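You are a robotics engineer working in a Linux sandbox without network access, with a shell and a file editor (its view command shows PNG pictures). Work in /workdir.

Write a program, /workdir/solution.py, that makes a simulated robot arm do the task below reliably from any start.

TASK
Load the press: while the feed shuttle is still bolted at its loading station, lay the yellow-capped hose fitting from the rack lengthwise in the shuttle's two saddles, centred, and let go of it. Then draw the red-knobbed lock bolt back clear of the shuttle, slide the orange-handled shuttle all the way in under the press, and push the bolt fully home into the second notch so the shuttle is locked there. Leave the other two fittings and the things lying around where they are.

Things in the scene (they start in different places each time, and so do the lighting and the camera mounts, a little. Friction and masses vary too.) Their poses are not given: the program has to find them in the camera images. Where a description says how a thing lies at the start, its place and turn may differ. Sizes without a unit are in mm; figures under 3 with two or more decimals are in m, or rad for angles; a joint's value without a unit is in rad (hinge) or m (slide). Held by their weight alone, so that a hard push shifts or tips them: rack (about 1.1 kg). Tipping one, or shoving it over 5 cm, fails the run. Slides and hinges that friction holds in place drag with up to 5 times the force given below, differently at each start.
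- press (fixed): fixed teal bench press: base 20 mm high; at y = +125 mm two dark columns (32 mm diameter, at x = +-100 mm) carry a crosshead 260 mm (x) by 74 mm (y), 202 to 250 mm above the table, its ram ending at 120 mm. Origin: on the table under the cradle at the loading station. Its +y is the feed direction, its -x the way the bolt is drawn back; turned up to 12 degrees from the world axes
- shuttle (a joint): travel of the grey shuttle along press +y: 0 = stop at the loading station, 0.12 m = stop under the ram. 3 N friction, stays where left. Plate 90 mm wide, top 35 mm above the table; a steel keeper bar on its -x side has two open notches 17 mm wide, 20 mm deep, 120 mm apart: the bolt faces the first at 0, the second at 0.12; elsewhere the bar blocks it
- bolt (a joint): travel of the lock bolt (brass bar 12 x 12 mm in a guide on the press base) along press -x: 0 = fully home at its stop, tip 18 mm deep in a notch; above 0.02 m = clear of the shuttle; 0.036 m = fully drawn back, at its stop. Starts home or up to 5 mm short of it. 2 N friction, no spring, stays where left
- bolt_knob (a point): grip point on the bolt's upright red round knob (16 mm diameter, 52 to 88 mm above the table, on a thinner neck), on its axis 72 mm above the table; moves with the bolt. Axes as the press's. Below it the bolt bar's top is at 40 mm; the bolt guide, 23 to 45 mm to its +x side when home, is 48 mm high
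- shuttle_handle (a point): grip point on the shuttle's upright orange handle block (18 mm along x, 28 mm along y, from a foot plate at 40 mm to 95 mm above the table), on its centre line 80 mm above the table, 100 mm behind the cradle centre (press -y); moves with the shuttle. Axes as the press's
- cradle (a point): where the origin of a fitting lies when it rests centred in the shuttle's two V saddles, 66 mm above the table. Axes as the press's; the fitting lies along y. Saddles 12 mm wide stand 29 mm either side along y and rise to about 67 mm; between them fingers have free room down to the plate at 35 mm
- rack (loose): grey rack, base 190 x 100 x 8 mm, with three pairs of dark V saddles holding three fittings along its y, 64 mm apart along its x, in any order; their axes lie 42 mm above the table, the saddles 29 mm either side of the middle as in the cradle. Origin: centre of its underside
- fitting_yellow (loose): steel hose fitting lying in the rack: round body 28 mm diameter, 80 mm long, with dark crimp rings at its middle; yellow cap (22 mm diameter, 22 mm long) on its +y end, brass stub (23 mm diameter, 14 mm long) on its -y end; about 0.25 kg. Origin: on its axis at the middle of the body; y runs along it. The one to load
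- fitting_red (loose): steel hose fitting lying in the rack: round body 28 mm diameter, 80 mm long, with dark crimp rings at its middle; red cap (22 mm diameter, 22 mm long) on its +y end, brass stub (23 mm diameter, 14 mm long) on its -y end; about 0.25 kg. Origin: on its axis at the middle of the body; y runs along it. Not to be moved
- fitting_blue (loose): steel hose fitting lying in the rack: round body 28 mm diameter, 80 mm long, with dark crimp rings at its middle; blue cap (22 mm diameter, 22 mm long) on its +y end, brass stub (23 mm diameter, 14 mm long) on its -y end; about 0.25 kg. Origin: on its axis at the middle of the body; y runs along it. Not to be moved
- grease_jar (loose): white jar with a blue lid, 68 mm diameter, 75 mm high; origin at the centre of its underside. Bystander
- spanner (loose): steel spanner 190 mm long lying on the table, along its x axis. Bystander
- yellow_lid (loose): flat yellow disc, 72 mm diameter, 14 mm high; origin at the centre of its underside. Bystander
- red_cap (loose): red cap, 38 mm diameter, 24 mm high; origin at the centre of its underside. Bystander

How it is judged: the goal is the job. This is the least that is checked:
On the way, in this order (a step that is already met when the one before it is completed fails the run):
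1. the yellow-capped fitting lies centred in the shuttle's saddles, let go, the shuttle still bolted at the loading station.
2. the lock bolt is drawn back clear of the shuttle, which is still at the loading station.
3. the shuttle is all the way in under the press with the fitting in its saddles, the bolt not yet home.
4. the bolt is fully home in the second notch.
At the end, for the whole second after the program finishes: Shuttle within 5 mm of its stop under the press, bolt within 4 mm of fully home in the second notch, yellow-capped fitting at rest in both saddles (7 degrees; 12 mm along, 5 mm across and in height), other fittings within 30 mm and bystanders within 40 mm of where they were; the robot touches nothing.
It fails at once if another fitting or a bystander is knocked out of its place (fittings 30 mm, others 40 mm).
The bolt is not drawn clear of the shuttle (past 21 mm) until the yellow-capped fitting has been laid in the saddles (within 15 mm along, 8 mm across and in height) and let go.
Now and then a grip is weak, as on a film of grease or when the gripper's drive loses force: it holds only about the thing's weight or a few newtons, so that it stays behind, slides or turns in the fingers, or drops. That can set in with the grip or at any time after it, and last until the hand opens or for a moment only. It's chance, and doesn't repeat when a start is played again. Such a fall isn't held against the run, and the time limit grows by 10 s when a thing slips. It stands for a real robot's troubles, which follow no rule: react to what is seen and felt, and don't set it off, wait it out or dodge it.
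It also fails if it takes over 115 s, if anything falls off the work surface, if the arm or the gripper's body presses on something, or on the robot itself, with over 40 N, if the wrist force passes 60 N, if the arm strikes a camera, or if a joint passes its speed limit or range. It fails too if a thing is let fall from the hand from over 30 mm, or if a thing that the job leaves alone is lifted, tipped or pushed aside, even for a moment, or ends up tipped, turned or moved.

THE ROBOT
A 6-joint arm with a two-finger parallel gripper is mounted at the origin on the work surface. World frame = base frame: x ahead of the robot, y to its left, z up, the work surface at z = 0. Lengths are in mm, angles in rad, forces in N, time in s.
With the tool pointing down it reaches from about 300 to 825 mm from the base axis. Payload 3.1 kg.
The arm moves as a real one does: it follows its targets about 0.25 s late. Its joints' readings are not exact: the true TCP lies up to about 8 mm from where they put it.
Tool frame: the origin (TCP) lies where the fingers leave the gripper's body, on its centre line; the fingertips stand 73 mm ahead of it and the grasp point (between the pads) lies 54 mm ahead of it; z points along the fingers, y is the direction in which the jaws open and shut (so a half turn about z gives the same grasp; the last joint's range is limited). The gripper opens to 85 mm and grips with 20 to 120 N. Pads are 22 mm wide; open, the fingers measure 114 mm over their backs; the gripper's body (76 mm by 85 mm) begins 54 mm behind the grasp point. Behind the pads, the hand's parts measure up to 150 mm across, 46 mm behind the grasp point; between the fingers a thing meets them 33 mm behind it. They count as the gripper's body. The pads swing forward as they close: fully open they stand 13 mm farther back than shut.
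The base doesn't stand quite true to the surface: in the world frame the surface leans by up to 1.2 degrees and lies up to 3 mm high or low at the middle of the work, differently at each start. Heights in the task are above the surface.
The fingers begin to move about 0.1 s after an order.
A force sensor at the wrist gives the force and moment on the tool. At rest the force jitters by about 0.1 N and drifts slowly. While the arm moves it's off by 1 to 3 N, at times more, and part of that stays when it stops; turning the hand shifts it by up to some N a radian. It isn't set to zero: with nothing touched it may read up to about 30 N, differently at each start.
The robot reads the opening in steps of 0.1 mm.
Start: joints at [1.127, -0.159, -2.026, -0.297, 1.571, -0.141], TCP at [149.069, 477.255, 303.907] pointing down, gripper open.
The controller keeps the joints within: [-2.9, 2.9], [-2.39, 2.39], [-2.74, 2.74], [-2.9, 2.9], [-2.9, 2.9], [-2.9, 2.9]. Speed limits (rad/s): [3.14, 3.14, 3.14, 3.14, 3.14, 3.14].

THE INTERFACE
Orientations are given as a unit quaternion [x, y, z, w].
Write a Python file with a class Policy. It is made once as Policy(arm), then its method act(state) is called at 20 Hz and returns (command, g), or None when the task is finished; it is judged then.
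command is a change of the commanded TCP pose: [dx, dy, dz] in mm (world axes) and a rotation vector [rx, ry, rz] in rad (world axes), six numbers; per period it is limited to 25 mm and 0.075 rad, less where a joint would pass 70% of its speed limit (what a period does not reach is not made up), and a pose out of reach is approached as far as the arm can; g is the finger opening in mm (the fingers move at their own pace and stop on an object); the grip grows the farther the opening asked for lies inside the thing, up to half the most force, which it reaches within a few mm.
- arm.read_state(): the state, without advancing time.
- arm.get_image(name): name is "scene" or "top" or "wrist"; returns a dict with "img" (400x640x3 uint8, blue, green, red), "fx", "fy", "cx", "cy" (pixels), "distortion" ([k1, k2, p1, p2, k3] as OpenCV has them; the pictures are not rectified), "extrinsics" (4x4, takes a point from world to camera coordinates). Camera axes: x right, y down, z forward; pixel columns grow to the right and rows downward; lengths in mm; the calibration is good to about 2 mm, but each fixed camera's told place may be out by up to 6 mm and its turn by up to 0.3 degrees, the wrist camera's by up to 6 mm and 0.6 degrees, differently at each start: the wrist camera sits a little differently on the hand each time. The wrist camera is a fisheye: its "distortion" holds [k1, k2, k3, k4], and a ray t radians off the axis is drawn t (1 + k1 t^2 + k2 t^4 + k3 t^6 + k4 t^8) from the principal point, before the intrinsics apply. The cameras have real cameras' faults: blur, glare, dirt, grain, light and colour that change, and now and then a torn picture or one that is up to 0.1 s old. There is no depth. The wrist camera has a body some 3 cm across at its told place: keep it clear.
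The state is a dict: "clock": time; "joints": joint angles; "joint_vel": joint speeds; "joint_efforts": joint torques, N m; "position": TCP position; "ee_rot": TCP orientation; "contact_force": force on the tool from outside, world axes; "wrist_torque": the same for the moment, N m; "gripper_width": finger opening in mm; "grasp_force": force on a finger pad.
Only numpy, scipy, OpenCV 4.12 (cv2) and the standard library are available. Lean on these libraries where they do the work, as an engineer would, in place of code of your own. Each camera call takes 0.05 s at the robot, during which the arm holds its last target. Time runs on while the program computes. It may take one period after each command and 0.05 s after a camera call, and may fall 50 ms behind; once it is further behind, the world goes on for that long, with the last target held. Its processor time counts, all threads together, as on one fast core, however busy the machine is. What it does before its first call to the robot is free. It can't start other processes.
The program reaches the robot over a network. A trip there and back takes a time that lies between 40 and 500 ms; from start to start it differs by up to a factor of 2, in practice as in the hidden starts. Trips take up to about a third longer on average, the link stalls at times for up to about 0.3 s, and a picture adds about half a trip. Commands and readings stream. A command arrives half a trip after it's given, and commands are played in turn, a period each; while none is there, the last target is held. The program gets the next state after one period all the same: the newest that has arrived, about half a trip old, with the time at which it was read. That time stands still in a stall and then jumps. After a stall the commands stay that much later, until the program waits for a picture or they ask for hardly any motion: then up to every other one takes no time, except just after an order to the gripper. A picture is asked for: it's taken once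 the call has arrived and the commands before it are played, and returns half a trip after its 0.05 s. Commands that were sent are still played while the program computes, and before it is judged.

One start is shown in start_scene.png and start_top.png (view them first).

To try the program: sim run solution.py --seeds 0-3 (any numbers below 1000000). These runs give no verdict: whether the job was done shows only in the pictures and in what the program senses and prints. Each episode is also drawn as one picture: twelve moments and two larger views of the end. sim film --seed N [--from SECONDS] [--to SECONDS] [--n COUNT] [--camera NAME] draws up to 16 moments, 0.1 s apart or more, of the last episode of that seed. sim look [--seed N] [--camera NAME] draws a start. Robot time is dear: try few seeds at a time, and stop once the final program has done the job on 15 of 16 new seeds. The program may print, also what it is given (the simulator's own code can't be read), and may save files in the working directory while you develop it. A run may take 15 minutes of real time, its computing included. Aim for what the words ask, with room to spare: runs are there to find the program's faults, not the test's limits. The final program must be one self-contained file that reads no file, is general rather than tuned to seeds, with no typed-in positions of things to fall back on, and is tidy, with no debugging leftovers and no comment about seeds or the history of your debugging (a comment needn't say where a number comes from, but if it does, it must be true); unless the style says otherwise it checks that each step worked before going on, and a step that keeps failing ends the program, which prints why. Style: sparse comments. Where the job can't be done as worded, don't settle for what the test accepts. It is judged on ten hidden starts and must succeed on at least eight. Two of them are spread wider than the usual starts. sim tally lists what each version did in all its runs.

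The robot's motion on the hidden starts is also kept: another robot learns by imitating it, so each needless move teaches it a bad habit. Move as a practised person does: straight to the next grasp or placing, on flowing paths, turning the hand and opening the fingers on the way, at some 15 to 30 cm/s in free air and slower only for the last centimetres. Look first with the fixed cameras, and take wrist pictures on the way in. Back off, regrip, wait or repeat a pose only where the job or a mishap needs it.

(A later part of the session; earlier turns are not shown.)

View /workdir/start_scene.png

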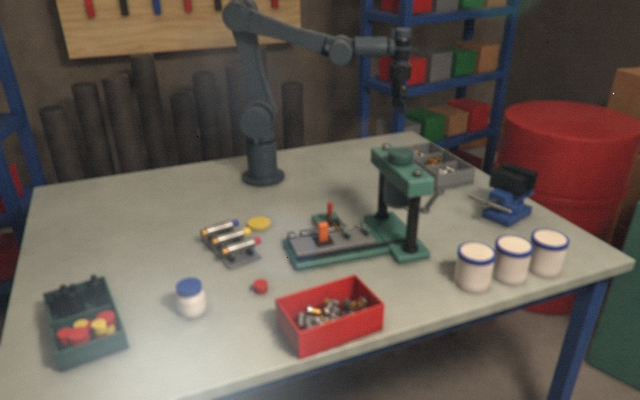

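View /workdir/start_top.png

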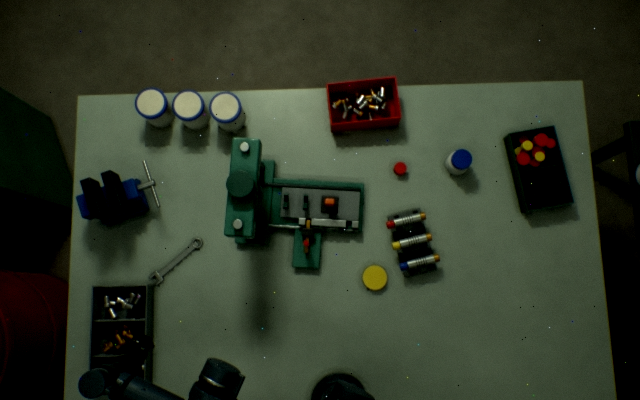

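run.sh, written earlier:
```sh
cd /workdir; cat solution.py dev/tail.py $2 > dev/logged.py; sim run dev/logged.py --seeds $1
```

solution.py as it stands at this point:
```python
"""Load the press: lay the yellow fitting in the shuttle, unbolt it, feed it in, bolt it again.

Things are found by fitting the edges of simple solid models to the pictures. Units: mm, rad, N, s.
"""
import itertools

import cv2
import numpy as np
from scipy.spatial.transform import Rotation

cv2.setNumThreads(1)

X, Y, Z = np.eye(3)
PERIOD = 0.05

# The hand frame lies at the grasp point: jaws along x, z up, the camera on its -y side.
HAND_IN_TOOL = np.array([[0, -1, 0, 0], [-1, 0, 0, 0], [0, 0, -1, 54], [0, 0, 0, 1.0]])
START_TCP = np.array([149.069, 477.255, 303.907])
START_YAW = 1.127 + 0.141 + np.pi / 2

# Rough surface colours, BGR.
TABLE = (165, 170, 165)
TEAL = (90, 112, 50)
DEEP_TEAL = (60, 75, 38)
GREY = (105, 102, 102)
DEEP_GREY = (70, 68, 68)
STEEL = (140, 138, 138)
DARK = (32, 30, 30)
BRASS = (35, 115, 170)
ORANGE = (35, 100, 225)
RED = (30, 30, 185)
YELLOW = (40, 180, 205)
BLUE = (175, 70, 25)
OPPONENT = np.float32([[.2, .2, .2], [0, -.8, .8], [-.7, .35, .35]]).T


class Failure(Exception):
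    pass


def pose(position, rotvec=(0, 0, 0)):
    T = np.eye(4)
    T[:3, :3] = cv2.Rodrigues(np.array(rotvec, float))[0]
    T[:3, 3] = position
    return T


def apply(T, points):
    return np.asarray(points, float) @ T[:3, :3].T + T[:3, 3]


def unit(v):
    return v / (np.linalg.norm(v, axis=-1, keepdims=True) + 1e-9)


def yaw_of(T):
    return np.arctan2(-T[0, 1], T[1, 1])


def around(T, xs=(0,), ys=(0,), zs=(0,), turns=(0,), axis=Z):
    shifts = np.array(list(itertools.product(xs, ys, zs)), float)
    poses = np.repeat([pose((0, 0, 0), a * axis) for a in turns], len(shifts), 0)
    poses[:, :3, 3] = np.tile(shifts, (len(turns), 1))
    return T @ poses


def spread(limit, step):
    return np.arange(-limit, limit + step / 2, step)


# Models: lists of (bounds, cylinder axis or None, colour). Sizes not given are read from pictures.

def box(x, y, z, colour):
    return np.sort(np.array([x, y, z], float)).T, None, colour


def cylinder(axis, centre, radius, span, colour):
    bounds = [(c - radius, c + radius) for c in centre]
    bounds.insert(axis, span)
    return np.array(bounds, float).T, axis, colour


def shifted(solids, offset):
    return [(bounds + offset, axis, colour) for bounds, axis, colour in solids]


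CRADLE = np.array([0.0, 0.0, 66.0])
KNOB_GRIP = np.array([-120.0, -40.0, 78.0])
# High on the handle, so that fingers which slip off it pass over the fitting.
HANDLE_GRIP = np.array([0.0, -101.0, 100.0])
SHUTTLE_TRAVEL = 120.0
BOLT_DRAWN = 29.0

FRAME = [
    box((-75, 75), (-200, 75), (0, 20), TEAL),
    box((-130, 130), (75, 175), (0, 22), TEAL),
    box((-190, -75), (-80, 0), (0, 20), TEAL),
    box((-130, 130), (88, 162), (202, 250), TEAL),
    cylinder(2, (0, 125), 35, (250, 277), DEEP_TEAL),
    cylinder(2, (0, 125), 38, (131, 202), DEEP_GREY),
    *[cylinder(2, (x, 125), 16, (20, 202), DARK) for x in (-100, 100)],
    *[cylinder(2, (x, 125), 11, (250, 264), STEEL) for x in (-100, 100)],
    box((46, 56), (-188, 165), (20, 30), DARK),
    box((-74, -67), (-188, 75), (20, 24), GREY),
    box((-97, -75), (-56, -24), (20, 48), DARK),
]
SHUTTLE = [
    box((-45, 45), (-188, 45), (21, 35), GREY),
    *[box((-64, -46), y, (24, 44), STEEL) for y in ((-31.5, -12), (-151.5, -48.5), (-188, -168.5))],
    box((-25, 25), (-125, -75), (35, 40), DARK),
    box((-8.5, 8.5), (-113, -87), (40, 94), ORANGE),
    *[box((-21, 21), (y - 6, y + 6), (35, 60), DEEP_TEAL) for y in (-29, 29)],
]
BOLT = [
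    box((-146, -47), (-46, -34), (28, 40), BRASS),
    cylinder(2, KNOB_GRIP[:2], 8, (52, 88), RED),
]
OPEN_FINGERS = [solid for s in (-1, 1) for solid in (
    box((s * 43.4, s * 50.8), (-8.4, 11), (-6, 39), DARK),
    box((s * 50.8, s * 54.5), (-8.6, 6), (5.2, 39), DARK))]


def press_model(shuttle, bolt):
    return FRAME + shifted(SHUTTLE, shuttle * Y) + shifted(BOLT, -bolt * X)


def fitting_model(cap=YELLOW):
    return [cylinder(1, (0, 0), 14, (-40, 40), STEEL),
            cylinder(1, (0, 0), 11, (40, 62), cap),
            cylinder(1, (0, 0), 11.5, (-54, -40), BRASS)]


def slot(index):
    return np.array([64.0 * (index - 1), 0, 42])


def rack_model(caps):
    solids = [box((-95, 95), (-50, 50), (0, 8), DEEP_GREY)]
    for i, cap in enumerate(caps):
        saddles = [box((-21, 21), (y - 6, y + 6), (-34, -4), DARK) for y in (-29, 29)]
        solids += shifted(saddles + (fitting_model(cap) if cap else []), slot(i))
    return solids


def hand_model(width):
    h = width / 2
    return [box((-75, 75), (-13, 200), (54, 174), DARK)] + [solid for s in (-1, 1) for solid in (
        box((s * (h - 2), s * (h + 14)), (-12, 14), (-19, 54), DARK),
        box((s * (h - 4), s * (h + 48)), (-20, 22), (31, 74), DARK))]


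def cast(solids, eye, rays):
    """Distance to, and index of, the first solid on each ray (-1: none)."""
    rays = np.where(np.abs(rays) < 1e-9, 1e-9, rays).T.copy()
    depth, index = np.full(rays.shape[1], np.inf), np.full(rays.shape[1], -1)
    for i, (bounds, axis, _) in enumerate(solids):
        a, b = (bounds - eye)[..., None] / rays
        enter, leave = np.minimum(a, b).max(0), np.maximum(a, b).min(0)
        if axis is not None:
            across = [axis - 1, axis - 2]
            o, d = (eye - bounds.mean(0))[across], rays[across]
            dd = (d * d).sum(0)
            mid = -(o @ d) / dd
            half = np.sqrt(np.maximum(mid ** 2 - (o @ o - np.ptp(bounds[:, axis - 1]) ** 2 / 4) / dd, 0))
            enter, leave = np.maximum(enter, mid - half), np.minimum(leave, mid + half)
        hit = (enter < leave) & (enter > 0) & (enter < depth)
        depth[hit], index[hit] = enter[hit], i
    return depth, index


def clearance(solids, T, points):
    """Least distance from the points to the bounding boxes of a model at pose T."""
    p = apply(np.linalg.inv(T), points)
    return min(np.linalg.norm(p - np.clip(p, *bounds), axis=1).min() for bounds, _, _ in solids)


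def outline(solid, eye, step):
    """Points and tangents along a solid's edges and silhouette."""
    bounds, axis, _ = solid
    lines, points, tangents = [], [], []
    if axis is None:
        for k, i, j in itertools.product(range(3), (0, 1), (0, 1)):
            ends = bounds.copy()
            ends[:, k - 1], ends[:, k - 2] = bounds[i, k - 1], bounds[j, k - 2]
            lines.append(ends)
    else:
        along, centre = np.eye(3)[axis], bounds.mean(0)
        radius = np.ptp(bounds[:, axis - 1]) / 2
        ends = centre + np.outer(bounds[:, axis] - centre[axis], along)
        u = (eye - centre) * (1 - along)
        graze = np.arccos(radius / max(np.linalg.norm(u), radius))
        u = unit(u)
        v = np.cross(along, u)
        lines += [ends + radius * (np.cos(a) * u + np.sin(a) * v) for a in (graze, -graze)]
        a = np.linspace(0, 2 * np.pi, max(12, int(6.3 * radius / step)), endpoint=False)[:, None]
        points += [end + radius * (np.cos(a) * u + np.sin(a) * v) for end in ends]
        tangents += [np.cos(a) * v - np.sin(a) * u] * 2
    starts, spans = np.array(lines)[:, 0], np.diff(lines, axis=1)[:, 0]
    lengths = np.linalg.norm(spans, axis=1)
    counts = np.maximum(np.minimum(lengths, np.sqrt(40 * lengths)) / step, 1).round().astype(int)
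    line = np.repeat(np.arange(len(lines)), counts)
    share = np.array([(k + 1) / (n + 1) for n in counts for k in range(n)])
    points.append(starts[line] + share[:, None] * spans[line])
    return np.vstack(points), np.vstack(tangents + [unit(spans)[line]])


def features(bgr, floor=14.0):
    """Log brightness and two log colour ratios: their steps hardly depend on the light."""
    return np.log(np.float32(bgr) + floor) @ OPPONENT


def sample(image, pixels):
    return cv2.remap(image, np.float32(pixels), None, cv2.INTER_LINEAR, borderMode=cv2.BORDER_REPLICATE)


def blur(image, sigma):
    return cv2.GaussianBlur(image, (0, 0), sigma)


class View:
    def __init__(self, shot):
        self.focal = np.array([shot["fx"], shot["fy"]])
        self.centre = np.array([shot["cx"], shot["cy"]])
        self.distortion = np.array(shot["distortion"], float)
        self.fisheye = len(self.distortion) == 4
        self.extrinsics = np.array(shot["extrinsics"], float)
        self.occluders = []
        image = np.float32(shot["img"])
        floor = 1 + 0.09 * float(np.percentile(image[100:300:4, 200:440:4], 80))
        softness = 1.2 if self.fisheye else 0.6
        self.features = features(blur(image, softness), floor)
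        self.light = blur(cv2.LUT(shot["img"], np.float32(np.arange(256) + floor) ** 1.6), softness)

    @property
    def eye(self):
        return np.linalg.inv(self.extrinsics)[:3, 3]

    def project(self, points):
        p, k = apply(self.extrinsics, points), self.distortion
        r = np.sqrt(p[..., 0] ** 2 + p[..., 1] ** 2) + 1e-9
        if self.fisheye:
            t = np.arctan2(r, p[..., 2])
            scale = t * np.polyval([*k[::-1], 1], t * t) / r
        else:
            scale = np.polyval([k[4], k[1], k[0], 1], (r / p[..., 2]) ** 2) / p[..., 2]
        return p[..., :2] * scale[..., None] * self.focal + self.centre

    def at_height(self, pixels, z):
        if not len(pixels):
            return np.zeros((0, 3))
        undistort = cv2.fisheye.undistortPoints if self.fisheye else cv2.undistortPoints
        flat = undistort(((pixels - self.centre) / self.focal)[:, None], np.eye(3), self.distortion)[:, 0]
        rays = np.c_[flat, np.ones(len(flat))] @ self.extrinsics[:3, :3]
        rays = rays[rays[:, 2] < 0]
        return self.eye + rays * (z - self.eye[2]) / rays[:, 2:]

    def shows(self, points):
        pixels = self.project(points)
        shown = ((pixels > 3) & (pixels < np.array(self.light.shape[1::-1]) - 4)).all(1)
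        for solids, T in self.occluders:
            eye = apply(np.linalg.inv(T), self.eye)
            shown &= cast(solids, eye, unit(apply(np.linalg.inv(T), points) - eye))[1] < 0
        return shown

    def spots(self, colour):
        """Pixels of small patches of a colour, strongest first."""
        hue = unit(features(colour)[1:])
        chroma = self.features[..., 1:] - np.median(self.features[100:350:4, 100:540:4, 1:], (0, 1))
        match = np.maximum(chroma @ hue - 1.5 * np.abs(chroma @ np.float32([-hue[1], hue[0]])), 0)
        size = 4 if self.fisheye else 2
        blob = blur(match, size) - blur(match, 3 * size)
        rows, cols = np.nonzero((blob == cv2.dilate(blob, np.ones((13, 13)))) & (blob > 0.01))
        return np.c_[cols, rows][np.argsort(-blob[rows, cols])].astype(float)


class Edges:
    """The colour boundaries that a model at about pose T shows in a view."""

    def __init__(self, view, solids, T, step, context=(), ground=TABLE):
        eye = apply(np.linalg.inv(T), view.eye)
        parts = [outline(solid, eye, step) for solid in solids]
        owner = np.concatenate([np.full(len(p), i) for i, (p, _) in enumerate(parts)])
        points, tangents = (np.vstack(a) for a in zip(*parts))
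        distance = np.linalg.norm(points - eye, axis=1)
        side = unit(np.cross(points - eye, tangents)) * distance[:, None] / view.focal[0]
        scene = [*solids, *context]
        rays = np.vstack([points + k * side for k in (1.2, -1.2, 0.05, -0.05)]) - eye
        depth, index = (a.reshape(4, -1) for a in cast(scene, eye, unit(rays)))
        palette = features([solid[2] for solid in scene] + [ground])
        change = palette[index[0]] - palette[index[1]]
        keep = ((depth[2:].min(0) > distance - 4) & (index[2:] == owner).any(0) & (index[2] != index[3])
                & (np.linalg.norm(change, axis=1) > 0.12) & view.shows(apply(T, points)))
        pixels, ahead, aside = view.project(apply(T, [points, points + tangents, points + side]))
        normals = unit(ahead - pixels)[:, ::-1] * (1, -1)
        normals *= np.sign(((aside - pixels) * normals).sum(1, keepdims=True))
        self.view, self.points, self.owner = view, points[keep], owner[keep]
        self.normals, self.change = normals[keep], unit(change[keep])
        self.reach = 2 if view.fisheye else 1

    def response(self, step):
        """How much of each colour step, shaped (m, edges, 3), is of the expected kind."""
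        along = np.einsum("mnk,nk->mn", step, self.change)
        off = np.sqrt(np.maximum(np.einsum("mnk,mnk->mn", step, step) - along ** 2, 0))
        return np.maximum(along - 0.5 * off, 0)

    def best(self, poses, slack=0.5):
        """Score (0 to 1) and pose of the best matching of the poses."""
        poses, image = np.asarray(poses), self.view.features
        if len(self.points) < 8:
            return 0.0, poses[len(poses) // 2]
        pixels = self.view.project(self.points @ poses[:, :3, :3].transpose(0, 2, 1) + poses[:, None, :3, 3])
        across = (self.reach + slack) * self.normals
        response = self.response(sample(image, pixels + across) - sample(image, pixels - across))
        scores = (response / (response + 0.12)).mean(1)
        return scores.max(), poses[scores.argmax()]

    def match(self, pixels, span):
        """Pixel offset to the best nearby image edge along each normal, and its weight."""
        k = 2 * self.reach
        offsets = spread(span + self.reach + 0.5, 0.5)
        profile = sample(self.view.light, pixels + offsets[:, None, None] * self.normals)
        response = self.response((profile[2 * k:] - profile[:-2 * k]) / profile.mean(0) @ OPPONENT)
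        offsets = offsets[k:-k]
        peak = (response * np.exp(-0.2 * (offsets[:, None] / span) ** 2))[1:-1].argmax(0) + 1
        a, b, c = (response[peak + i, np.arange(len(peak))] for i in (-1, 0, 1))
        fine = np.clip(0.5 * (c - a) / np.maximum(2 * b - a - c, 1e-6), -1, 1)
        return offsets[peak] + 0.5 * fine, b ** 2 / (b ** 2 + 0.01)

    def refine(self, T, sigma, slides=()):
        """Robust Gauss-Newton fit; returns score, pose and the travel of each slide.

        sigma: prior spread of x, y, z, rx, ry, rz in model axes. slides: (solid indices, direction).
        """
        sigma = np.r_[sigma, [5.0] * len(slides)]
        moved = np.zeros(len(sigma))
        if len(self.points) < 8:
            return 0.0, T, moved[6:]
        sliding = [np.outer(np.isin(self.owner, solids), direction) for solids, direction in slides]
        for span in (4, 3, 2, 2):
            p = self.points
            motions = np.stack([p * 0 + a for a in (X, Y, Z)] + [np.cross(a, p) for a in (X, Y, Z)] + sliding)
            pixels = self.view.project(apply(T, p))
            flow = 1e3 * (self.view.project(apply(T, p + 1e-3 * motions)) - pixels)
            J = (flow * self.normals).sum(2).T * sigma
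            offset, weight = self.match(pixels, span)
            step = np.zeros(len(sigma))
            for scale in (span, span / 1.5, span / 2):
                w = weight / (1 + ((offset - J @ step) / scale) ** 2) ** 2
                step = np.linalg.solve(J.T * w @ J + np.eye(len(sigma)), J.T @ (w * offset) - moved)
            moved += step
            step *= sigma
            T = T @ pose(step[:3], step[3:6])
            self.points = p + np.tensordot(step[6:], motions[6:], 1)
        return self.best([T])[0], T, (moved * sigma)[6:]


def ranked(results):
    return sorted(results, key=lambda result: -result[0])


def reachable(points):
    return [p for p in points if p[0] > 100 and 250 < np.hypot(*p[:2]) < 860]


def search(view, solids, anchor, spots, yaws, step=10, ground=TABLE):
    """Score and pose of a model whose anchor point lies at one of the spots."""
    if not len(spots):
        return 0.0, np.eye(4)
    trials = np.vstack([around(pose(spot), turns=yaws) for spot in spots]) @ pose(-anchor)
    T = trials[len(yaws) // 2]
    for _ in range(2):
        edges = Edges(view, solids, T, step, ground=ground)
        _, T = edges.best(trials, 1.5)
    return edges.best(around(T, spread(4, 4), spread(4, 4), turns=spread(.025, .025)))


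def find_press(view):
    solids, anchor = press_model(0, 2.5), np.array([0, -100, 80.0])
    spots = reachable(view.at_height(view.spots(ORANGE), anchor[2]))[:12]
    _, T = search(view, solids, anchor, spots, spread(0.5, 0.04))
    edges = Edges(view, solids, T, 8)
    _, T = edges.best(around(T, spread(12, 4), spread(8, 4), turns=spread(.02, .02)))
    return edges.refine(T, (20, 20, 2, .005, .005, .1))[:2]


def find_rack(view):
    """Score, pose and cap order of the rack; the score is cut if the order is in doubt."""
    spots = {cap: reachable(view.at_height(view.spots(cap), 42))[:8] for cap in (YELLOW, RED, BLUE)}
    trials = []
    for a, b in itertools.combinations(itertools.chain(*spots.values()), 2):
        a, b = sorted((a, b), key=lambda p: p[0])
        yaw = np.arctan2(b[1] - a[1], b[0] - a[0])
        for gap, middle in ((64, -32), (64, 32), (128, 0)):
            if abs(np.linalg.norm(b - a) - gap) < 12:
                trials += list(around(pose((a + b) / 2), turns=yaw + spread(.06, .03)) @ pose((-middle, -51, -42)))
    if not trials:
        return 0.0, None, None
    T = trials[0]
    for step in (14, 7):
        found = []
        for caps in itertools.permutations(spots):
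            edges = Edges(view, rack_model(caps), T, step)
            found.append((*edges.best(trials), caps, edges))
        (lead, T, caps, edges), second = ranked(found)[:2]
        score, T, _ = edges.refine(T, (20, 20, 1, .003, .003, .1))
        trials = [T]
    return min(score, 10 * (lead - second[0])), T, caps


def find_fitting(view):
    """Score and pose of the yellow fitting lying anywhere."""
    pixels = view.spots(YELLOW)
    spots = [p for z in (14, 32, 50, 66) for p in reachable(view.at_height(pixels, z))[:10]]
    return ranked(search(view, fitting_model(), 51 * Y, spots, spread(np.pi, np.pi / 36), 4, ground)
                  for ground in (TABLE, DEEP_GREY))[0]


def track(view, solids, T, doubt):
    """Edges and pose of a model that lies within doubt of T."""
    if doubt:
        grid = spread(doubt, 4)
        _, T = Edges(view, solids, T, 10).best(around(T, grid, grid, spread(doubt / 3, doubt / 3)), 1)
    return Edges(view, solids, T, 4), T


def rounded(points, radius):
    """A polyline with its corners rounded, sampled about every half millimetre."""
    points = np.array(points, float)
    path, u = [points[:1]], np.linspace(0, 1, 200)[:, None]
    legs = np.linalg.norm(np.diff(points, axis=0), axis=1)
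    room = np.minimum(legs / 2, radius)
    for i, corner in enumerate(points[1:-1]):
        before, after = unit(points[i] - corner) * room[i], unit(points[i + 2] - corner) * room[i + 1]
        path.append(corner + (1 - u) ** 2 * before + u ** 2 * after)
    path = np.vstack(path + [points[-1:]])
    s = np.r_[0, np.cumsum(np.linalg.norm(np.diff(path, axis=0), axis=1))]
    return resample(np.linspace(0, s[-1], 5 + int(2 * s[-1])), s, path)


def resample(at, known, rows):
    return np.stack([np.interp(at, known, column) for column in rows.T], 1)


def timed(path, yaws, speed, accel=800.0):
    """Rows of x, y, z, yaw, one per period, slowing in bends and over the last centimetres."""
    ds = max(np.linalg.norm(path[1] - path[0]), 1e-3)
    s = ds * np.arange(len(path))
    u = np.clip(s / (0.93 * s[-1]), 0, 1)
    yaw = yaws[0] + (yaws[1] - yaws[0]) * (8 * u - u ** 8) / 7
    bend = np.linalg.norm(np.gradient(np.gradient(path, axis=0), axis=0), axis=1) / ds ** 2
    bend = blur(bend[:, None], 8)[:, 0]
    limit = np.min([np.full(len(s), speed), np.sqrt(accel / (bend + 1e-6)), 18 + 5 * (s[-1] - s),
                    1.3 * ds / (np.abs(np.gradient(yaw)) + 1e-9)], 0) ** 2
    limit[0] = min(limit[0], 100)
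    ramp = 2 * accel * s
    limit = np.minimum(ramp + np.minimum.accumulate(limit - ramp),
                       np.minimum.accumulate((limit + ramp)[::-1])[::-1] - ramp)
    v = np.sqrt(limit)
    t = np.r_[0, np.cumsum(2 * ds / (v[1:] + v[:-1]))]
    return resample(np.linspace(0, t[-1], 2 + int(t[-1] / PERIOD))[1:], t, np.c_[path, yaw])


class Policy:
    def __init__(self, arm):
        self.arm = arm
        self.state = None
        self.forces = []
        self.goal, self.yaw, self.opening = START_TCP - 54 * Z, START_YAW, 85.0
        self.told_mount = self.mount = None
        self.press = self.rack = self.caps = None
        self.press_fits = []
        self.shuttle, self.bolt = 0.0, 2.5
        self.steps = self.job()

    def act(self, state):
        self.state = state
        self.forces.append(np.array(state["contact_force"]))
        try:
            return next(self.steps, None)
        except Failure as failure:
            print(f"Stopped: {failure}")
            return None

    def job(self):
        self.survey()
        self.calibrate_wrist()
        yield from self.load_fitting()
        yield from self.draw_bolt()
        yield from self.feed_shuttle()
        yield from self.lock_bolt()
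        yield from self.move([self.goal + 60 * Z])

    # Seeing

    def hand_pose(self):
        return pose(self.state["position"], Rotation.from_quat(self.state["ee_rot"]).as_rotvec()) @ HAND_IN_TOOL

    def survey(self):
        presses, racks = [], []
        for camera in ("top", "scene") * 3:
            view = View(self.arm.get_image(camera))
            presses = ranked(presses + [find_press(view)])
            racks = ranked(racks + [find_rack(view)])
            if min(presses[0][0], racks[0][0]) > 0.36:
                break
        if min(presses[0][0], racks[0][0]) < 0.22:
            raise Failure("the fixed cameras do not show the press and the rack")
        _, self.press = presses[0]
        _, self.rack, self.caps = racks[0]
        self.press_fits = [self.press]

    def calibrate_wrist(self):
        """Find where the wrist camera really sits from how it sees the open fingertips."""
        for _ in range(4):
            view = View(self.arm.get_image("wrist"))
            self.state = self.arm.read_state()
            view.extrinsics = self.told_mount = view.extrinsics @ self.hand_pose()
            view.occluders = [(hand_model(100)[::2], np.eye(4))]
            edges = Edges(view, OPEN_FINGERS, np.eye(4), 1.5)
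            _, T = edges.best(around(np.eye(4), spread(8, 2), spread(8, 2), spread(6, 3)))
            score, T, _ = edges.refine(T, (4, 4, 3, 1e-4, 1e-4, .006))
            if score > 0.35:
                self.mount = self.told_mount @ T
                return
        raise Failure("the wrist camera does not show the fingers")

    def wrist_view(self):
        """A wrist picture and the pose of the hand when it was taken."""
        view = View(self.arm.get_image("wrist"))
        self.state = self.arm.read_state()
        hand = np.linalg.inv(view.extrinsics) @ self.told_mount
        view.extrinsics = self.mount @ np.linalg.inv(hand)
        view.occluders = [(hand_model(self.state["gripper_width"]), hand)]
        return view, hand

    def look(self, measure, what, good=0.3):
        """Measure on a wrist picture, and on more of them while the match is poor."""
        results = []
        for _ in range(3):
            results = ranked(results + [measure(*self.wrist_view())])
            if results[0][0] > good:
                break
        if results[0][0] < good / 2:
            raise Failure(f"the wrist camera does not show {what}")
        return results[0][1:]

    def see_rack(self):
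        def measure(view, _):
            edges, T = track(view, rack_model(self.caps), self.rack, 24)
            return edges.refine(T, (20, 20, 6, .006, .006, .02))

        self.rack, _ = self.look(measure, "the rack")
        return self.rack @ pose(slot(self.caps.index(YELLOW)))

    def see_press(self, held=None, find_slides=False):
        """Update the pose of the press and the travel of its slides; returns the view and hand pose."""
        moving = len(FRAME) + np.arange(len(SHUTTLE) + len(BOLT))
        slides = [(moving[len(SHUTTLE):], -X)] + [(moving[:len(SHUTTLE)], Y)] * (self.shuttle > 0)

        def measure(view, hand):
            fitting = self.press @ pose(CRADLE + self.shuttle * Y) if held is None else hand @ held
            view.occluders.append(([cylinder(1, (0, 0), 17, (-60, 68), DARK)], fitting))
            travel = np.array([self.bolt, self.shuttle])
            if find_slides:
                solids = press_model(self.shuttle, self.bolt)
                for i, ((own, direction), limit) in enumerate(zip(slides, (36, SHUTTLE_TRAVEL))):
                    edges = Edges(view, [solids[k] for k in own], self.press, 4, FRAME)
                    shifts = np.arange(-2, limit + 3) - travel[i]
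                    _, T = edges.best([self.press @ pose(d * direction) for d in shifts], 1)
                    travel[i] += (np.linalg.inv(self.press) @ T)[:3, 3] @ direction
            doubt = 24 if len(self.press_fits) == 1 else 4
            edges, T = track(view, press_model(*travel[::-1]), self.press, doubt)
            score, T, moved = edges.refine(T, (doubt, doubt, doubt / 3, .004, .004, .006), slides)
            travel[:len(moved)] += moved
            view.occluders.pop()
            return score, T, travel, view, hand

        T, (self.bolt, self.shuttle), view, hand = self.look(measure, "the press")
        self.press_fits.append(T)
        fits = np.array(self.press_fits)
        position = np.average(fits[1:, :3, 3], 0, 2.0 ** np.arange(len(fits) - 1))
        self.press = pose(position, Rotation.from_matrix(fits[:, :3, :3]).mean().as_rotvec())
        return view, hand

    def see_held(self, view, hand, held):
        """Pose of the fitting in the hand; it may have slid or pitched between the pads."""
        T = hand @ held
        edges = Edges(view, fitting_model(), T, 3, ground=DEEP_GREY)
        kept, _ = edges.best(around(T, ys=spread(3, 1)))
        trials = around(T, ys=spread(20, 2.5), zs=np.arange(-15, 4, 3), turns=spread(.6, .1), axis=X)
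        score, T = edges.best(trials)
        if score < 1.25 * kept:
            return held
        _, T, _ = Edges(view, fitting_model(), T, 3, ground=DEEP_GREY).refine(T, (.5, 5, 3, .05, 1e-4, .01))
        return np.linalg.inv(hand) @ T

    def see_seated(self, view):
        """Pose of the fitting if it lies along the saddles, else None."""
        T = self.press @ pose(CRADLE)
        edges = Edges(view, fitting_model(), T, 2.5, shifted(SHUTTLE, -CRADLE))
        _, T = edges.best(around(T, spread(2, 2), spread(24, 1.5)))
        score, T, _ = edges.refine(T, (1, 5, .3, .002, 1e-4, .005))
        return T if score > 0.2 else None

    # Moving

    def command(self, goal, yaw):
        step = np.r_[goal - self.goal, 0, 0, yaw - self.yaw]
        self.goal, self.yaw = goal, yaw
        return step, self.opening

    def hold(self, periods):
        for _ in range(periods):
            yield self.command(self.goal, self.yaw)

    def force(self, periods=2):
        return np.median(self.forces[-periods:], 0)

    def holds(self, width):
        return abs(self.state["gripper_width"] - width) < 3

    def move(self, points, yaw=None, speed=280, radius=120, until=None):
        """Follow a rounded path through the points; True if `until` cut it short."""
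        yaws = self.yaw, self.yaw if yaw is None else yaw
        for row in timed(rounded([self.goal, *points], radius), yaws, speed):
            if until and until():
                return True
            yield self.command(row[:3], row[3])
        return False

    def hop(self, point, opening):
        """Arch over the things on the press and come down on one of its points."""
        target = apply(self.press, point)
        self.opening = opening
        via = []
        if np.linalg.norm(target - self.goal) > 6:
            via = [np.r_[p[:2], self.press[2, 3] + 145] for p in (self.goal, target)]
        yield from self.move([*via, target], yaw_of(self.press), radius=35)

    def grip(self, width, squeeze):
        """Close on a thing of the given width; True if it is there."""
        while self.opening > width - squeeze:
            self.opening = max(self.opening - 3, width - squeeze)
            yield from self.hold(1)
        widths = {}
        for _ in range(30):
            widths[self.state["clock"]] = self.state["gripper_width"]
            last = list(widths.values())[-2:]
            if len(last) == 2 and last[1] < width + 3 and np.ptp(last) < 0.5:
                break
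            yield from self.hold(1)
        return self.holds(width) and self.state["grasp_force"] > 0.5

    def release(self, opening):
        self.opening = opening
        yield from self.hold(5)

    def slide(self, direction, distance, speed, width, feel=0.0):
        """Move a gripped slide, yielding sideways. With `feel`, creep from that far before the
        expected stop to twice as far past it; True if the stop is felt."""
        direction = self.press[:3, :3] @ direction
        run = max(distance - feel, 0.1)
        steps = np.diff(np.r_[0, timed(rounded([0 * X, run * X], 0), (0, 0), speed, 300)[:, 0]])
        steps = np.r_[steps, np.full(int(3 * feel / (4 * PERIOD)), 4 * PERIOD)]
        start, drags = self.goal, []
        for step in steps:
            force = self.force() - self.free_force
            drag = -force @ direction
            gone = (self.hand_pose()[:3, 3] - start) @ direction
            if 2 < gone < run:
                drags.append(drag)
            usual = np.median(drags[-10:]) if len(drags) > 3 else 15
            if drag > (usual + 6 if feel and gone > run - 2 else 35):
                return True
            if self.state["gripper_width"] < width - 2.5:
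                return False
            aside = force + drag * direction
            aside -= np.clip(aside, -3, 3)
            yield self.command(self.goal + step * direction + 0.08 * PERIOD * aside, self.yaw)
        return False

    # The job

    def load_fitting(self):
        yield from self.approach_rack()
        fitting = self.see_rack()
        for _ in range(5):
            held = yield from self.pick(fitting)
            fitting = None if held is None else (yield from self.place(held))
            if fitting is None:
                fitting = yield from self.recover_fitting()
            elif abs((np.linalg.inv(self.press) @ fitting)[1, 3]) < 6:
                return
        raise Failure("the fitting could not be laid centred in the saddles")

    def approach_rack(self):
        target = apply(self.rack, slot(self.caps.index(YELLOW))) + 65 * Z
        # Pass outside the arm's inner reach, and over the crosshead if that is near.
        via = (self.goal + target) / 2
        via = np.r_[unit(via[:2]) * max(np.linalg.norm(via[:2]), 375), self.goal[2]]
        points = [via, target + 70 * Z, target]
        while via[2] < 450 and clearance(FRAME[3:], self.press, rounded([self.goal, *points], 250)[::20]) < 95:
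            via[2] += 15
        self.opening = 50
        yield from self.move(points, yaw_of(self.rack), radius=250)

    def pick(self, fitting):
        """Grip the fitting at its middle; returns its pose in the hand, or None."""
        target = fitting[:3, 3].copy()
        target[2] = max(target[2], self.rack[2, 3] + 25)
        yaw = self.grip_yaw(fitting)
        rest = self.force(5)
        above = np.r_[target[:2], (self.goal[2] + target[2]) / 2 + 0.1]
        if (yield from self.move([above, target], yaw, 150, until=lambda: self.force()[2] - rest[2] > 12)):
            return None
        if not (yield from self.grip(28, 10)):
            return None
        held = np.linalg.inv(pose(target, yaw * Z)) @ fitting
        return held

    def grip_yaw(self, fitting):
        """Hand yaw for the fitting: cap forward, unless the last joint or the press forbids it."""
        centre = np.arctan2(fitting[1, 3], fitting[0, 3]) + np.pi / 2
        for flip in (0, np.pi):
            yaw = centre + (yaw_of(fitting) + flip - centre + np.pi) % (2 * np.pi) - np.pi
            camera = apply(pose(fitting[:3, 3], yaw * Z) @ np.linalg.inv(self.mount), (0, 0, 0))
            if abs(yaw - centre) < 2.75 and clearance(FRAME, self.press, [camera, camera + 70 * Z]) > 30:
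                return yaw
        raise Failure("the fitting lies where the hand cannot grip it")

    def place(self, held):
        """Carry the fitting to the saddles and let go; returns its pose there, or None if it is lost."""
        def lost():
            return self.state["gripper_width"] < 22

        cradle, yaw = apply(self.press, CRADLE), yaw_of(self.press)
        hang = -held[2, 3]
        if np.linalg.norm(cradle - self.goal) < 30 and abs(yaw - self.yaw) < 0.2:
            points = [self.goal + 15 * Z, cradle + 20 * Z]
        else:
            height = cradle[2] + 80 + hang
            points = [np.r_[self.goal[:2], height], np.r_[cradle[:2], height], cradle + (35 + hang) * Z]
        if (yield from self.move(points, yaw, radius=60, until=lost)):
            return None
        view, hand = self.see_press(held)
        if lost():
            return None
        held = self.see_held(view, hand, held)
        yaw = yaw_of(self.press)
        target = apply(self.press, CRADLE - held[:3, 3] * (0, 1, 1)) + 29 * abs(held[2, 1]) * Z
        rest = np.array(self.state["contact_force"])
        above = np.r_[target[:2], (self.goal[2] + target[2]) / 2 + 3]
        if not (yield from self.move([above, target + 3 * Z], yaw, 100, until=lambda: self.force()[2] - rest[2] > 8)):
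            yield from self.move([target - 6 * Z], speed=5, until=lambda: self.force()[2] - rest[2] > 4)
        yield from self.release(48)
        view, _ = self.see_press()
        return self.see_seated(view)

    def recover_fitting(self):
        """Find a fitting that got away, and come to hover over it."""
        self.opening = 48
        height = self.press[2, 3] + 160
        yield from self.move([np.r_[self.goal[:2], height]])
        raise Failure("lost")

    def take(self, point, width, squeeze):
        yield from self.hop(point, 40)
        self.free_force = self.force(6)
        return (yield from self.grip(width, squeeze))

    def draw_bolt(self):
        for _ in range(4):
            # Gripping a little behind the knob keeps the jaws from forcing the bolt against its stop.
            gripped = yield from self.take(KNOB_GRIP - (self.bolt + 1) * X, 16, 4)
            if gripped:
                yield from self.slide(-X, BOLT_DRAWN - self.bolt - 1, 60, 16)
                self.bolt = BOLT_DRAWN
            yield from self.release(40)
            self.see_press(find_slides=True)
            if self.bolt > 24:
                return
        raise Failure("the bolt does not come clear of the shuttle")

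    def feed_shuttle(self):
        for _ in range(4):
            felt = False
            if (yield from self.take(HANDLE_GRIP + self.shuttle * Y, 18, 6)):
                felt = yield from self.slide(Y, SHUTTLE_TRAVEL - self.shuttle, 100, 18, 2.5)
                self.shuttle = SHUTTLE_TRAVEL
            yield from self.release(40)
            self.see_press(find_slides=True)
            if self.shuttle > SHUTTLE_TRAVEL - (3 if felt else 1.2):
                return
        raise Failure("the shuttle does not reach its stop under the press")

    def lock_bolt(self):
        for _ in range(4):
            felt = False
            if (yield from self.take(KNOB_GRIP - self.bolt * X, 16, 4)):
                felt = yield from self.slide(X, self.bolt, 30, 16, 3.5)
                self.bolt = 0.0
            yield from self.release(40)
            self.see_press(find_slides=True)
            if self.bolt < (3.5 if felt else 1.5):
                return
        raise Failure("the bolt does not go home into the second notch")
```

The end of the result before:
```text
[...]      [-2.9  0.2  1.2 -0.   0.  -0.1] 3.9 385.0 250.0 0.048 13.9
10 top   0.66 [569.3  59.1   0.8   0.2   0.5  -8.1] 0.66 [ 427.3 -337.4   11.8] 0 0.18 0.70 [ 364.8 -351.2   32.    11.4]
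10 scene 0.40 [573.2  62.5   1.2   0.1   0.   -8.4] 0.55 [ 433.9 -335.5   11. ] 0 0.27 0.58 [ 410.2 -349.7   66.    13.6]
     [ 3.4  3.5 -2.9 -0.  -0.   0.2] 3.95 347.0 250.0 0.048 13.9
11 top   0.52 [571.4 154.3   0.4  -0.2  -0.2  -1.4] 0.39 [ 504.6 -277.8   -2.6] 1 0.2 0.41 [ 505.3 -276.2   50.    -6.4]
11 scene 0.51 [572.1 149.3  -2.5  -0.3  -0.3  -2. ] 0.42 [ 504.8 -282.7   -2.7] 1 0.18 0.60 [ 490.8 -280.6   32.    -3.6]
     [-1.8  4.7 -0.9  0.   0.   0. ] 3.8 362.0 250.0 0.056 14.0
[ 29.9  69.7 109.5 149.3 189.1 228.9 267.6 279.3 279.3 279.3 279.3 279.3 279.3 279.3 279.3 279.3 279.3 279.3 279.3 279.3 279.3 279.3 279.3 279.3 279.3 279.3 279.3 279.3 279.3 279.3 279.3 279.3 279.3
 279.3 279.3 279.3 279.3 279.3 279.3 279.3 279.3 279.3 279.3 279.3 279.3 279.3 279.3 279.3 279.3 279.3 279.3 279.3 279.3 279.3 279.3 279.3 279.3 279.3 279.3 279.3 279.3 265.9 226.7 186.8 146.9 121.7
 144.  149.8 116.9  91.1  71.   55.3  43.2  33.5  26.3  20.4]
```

```bash
cd /workdir; bash dev/run.sh 0-1
```

```text
seed 0: stopped at 11.77 s: the program stopped with an error, or used up its computing time (11.77 s, 0.58 s of it while the program computed)
  peaks (forces smoothed over 0.04 s; joint_speed as a share of its limit): {'wrist_N': 28.68, 'joint_speed': 0.24}
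  printed:
    Traceback (most recent call last):
      File "/workdir/dev/logged.py", line 826, in act
        try: r=super().act(st)
               ~~~~~~~~~~~^^^^
      File "/workdir/dev/logged.py", line 479, in act
        return next(self.steps, None)
      File "/workdir/dev/logged.py", line 487, in job
        yield from self.load_fitting()
      File "/workdir/dev/logged.py", line 689, in load_fitting
        fitting = None if held is None else (yield from self.place(held))
                                             ^^^^^^^^^^^^^^^^^^^^^^^^^^^
      File "/workdir/dev/logged.py", line 756, in place
        view, _ = self.see_press()
                  ~~~~~~~~~~~~~~^^
      File "/workdir/dev/logged.py", line 558, in see_press
        slides = [(moving[len(SHUTTLE):], -X)] + [(moving[:len(SHUTTLE)], Y)] * (self.shuttle > 0)
                                                 ~~~~~~~~~~~~~~~~~~~~~~~~~~~~~^~~~~~~~~~~~~~~~~~~~
    TypeError: can't multiply sequence by non-int of type 'numpy.bool'
      5.3 F[ 2.6 -4.  -0.1] the rack 0.41 [ 444.6 -213.8   -1.8   -0.     0.     6.2] []
      7.0 F[-6.8  1.3  9.2] grip True 26.3 59.0
      9.8 F[-1.1  5.4 -3.7] the press 0.43 [567.3 152.4   1.1   0.    0.1  -3.6] [0.8 0. ]
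seed 1: stopped at 12.87 s: the program stopped with an error, or used up its computing time (12.87 s, 0.42 s of it while the program computed)
  peaks (forces smoothed over 0.04 s; joint_speed as a share of its limit): {'wrist_N': 21.95, 'joint_speed': 0.26}
  printed:
    Traceback (most recent call last):
      File "/workdir/dev/logged.py", line 826, in act
        try: r=super().act(st)
               ~~~~~~~~~~~^^^^
      File "/workdir/dev/logged.py", line 479, in act
        return next(self.steps, None)
      File "/workdir/dev/logged.py", line 487, in job
        yield from self.load_fitting()
      File "/workdir/dev/logged.py", line 689, in load_fitting
        fitting = None if held is None else (yield from self.place(held))
                                             ^^^^^^^^^^^^^^^^^^^^^^^^^^^
      File "/workdir/dev/logged.py", line 756, in place
        view, _ = self.see_press()
                  ~~~~~~~~~~~~~~^^
      File "/workdir/dev/logged.py", line 558, in see_press
        slides = [(moving[len(SHUTTLE):], -X)] + [(moving[:len(SHUTTLE)], Y)] * (self.shuttle > 0)
                                                 ~~~~~~~~~~~~~~~~~~~~~~~~~~~~~^~~~~~~~~~~~~~~~~~~~
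    TypeError: can't multiply sequence by non-int of type 'numpy.bool'
      5.0 F[-3.8  1.  -3.7] the rack 0.41 [ 444.7 -229.5   -2.    -0.1   -0.1   -1.7] []
      6.8 F[-3.6  3.   7.1] grip True 26.4 58.6
     10.1 F[-4.3  3.9  7.6] the press 0.41 [569.7 212.9  -1.9   0.2   0.3  10.6] [2.3 0. ]
seed 0 drawn, picture: /workdir/pics/film_18_0.png
seed 1 drawn, picture: /workdir/pics/film_18_1.png
2 run
```

```bash
cd /workdir; sed -i 's/\* (self.shuttle > 0)/* int(self.shuttle != 0)/; s/return abs(self.state\["gripper_width"\] - width) < 3/return -4.5 < self.state["gripper_width"] - width < 3/; s/< width - 2.5:/< width - 3.5:/' solution.py; bash dev/run.sh 0-1
```

```text
seed 0: ran (40.64 s, 0.51 s of it while the program computed)
  peaks (forces smoothed over 0.04 s; joint_speed as a share of its limit): {'wrist_N': 47.39, 'joint_speed': 0.24}
  printed:
      5.0 F[ 0.1 -4.6  0.4] the rack 0.41 [ 444.6 -213.9   -1.4   -0.     0.     6.1] []
      6.7 F[-4.  -0.8  0.9] grip True 26.3 59.0
      9.5 F[-0.1 -5.1 -3.2] the press 0.43 [567.1 151.9   2.3  -0.1   0.2  -3.6] [1.1 0. ]
     11.9 F[-14.6  -5.   12.6] the press 0.38 [566.9 151.7   0.3   0.2   0.1  -3.6] [1.7 0. ]
     11.9 F[-14.6  -5.   12.6] seated [-0.1  0.6 65.9]
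     14.5 F[-17.3  -5.3  15. ] grip True 14.5 59.2
     15.1 F[7.6 1.2 9.3] slide False 26.3 [-3.4 -0.1 -0.1] 14.5 59.7
     15.8 F[8.1 4.1 8.1] the press 0.31 [566.7 152.7   0.5   0.    0.1  -3.4] [23.9  0. ]
     17.0 F[8.1 3.3 8. ] grip True 14.5 59.1
     17.2 F[ 2.4 -2.   1.5] slide False 4.1 [-0.  0. -0.] 14.5 59.2
     17.9 F[-2.2 -2.5  5.3] the press 0.31 [566.6 152.7   1.    0.    0.   -3.6] [26.6  0. ]
     20.4 F[-2.2 -2.5  5.2] grip True 16.5 59.7
     23.8 F[-37.2  -9.3  30.3] slide False 120.0 [ -0.8 113.2   1.2] 16.5 59.9
     24.7 F[ -2.  -11.1   1.7] the press 0.48 [566.6 153.6   1.9   0.3   0.1  -3. ] [ 29.1 113.6]
     26.6 F[-9.7 -3.7  9.8] grip True 16.5 59.8
     28.7 F[-13.7  -5.1  16.2] slide False 6.4 [-0.   0.1 -0.1] 16.5 61.0
     29.6 F[-14.2  -7.9  16.5] the press 0.46 [566.8 153.    0.8   0.2   0.1  -3.2] [ 26.4 114.4]
     31.6 F[-14.5  -7.9  16.5] grip True 16.6 60.2
     33.6 F[-14.7  -5.1  15.5] slide False 5.6 [-0.1  0.1 -0. ] 16.6 60.5
     34.4 F[-10.5  -6.8  14.6] the press 0.47 [567.1 152.4   0.3   0.2   0.1  -3.2] [ 23.9 115.2]
     36.5 F[-10.6  -6.9  14.5] grip True 16.6 60.1
     38.4 F[-18.5  -5.7  16.6] slide False 4.8 [-0.1  0.1  0. ] 16.6 59.5
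     39.2 F[-10.2  -6.8  11.7] the press 0.47 [566.9 153.1   1.    0.2   0.2  -3.1] [ 27.2 113.9]
    Stopped: the shuttle does not reach its stop under the press
     39.2 F[-10.2  -6.6  11.6] end data/r_571_147.pkl
seed 1: ran (44.75 s, 1.75 s of it while the program computed)
  peaks (forces smoothed over 0.04 s; joint_speed as a share of its limit): {'wrist_N': 17.51, 'joint_speed': 0.26}
  printed:
      6.2 F[-3.6 -0.5 -4.2] the rack 0.42 [ 444.4 -229.7   -1.2   -0.1    0.    -1.8] []
      7.9 F[-3.6  3.   5.5] grip True 26.4 58.6
     11.2 F[-4.3  3.8  7.3] the press 0.41 [569.7 212.8  -2.1   0.2   0.3  10.5] [2.4 0. ]
     11.2 F[-4.3  3.8  7.3] HELD MOVED [ -0.1   2.9 -18.2  -0.4  -0.   -0.7]
     14.2 F[-4.1 11.5  0.3] the press 0.4 [569.3 213.2  -1.9   0.1   0.3  10.6] [2.4 0. ]
     14.2 F[-4.1 11.5  0.3] seated [ 2.9 -6.2 65.9]
     15.4 F[-10.3  -1.3   6.3] grip True 26.4 58.9
     16.4 F[-9.1 -1.   6.7] the press 0.4 [568.9 213.5  -0.6   0.2   0.2  10.7] [1.9 0. ]
     17.1 F[-9.  -1.   6.8] the press 0.41 [568.5 213.9  -2.3   0.2   0.3  11. ] [1.9 0. ]
     17.1 F[-9.  -1.   6.8] seated [ 4.4 -3.8 65.9]
     19.6 F[0.6 1.9 5.6] grip True 14.5 59.6
     20.2 F[ 3.1  2.8 12.2] slide False 26.1 [-3.6 -0.  -0.1] 14.5 60.3
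     20.9 F[ 3.3  2.8 12.3] the press 0.34 [569.  213.3  -3.6   0.2   0.3  10.6] [23.8  0. ]
     22.0 F[ 4.   2.  11.2] grip True 14.6 59.5
     22.2 F[-3.7  1.7  7.3] slide False 4.2 [ 0. -0. -0.] 14.6 59.9
     22.9 F[-4.8  1.4  8.9] the press 0.34 [569.  212.9  -3.1   0.2   0.4  10.8] [25.  0.]
     25.4 F[16.1  2.2 -7.9] grip True 16.4 60.3
     28.8 F[-12.9  -7.6  10.6] slide False 120.0 [ -0.3 119.2  -0.2] 16.4 61.2
     29.5 F[-1.8 -7.4  1.5] the press 0.45 [569.3 212.5  -2.6   0.3   0.2  11. ] [ 24.6 118.2]
     31.4 F[ 8.9  3.6 -3. ] grip True 16.4 59.7
     33.4 F[-0.8  0.1 11.2] slide False 1.8 [ 0.1  0.  -0.1] 16.4 61.6
     34.0 F[-0.8  0.3 11.9] the press 0.44 [569.6 212.4  -2.4   0.2   0.3  10.9] [ 25.4 118.8]
     36.0 F[-0.8  0.1 11.9] grip True 16.4 59.9
     37.9 F[-0.7 -0.1 10.7] slide False 1.2 [ 0.   0.1 -0.1] 16.4 61.2
     38.6 F[-0.7 -0.1 11.2] the press 0.45 [569.6 212.2  -2.5   0.3   0.3  11. ] [ 25.4 118.2]
     40.6 F[-0.6 -0.  11.3] grip True 16.5 59.8
     42.5 F[-0.4  0.  10.3] slide False 1.8 [ 0.1  0.1 -0.1] 16.5 61.1
     43.2 F[-0.4  0.  10.9] the press 0.45 [569.3 212.8  -2.9   0.3   0.3  10.9] [ 31.4 117.8]
    Stopped: the shuttle does not reach its stop under the press
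     43.2 F[-0.6 -0.2 11.1] end data/r_570_215.pkl
seed 0 drawn, picture: /workdir/pics/film_20_0.png
seed 1 drawn, picture: /workdir/pics/film_20_1.png
2 run
```

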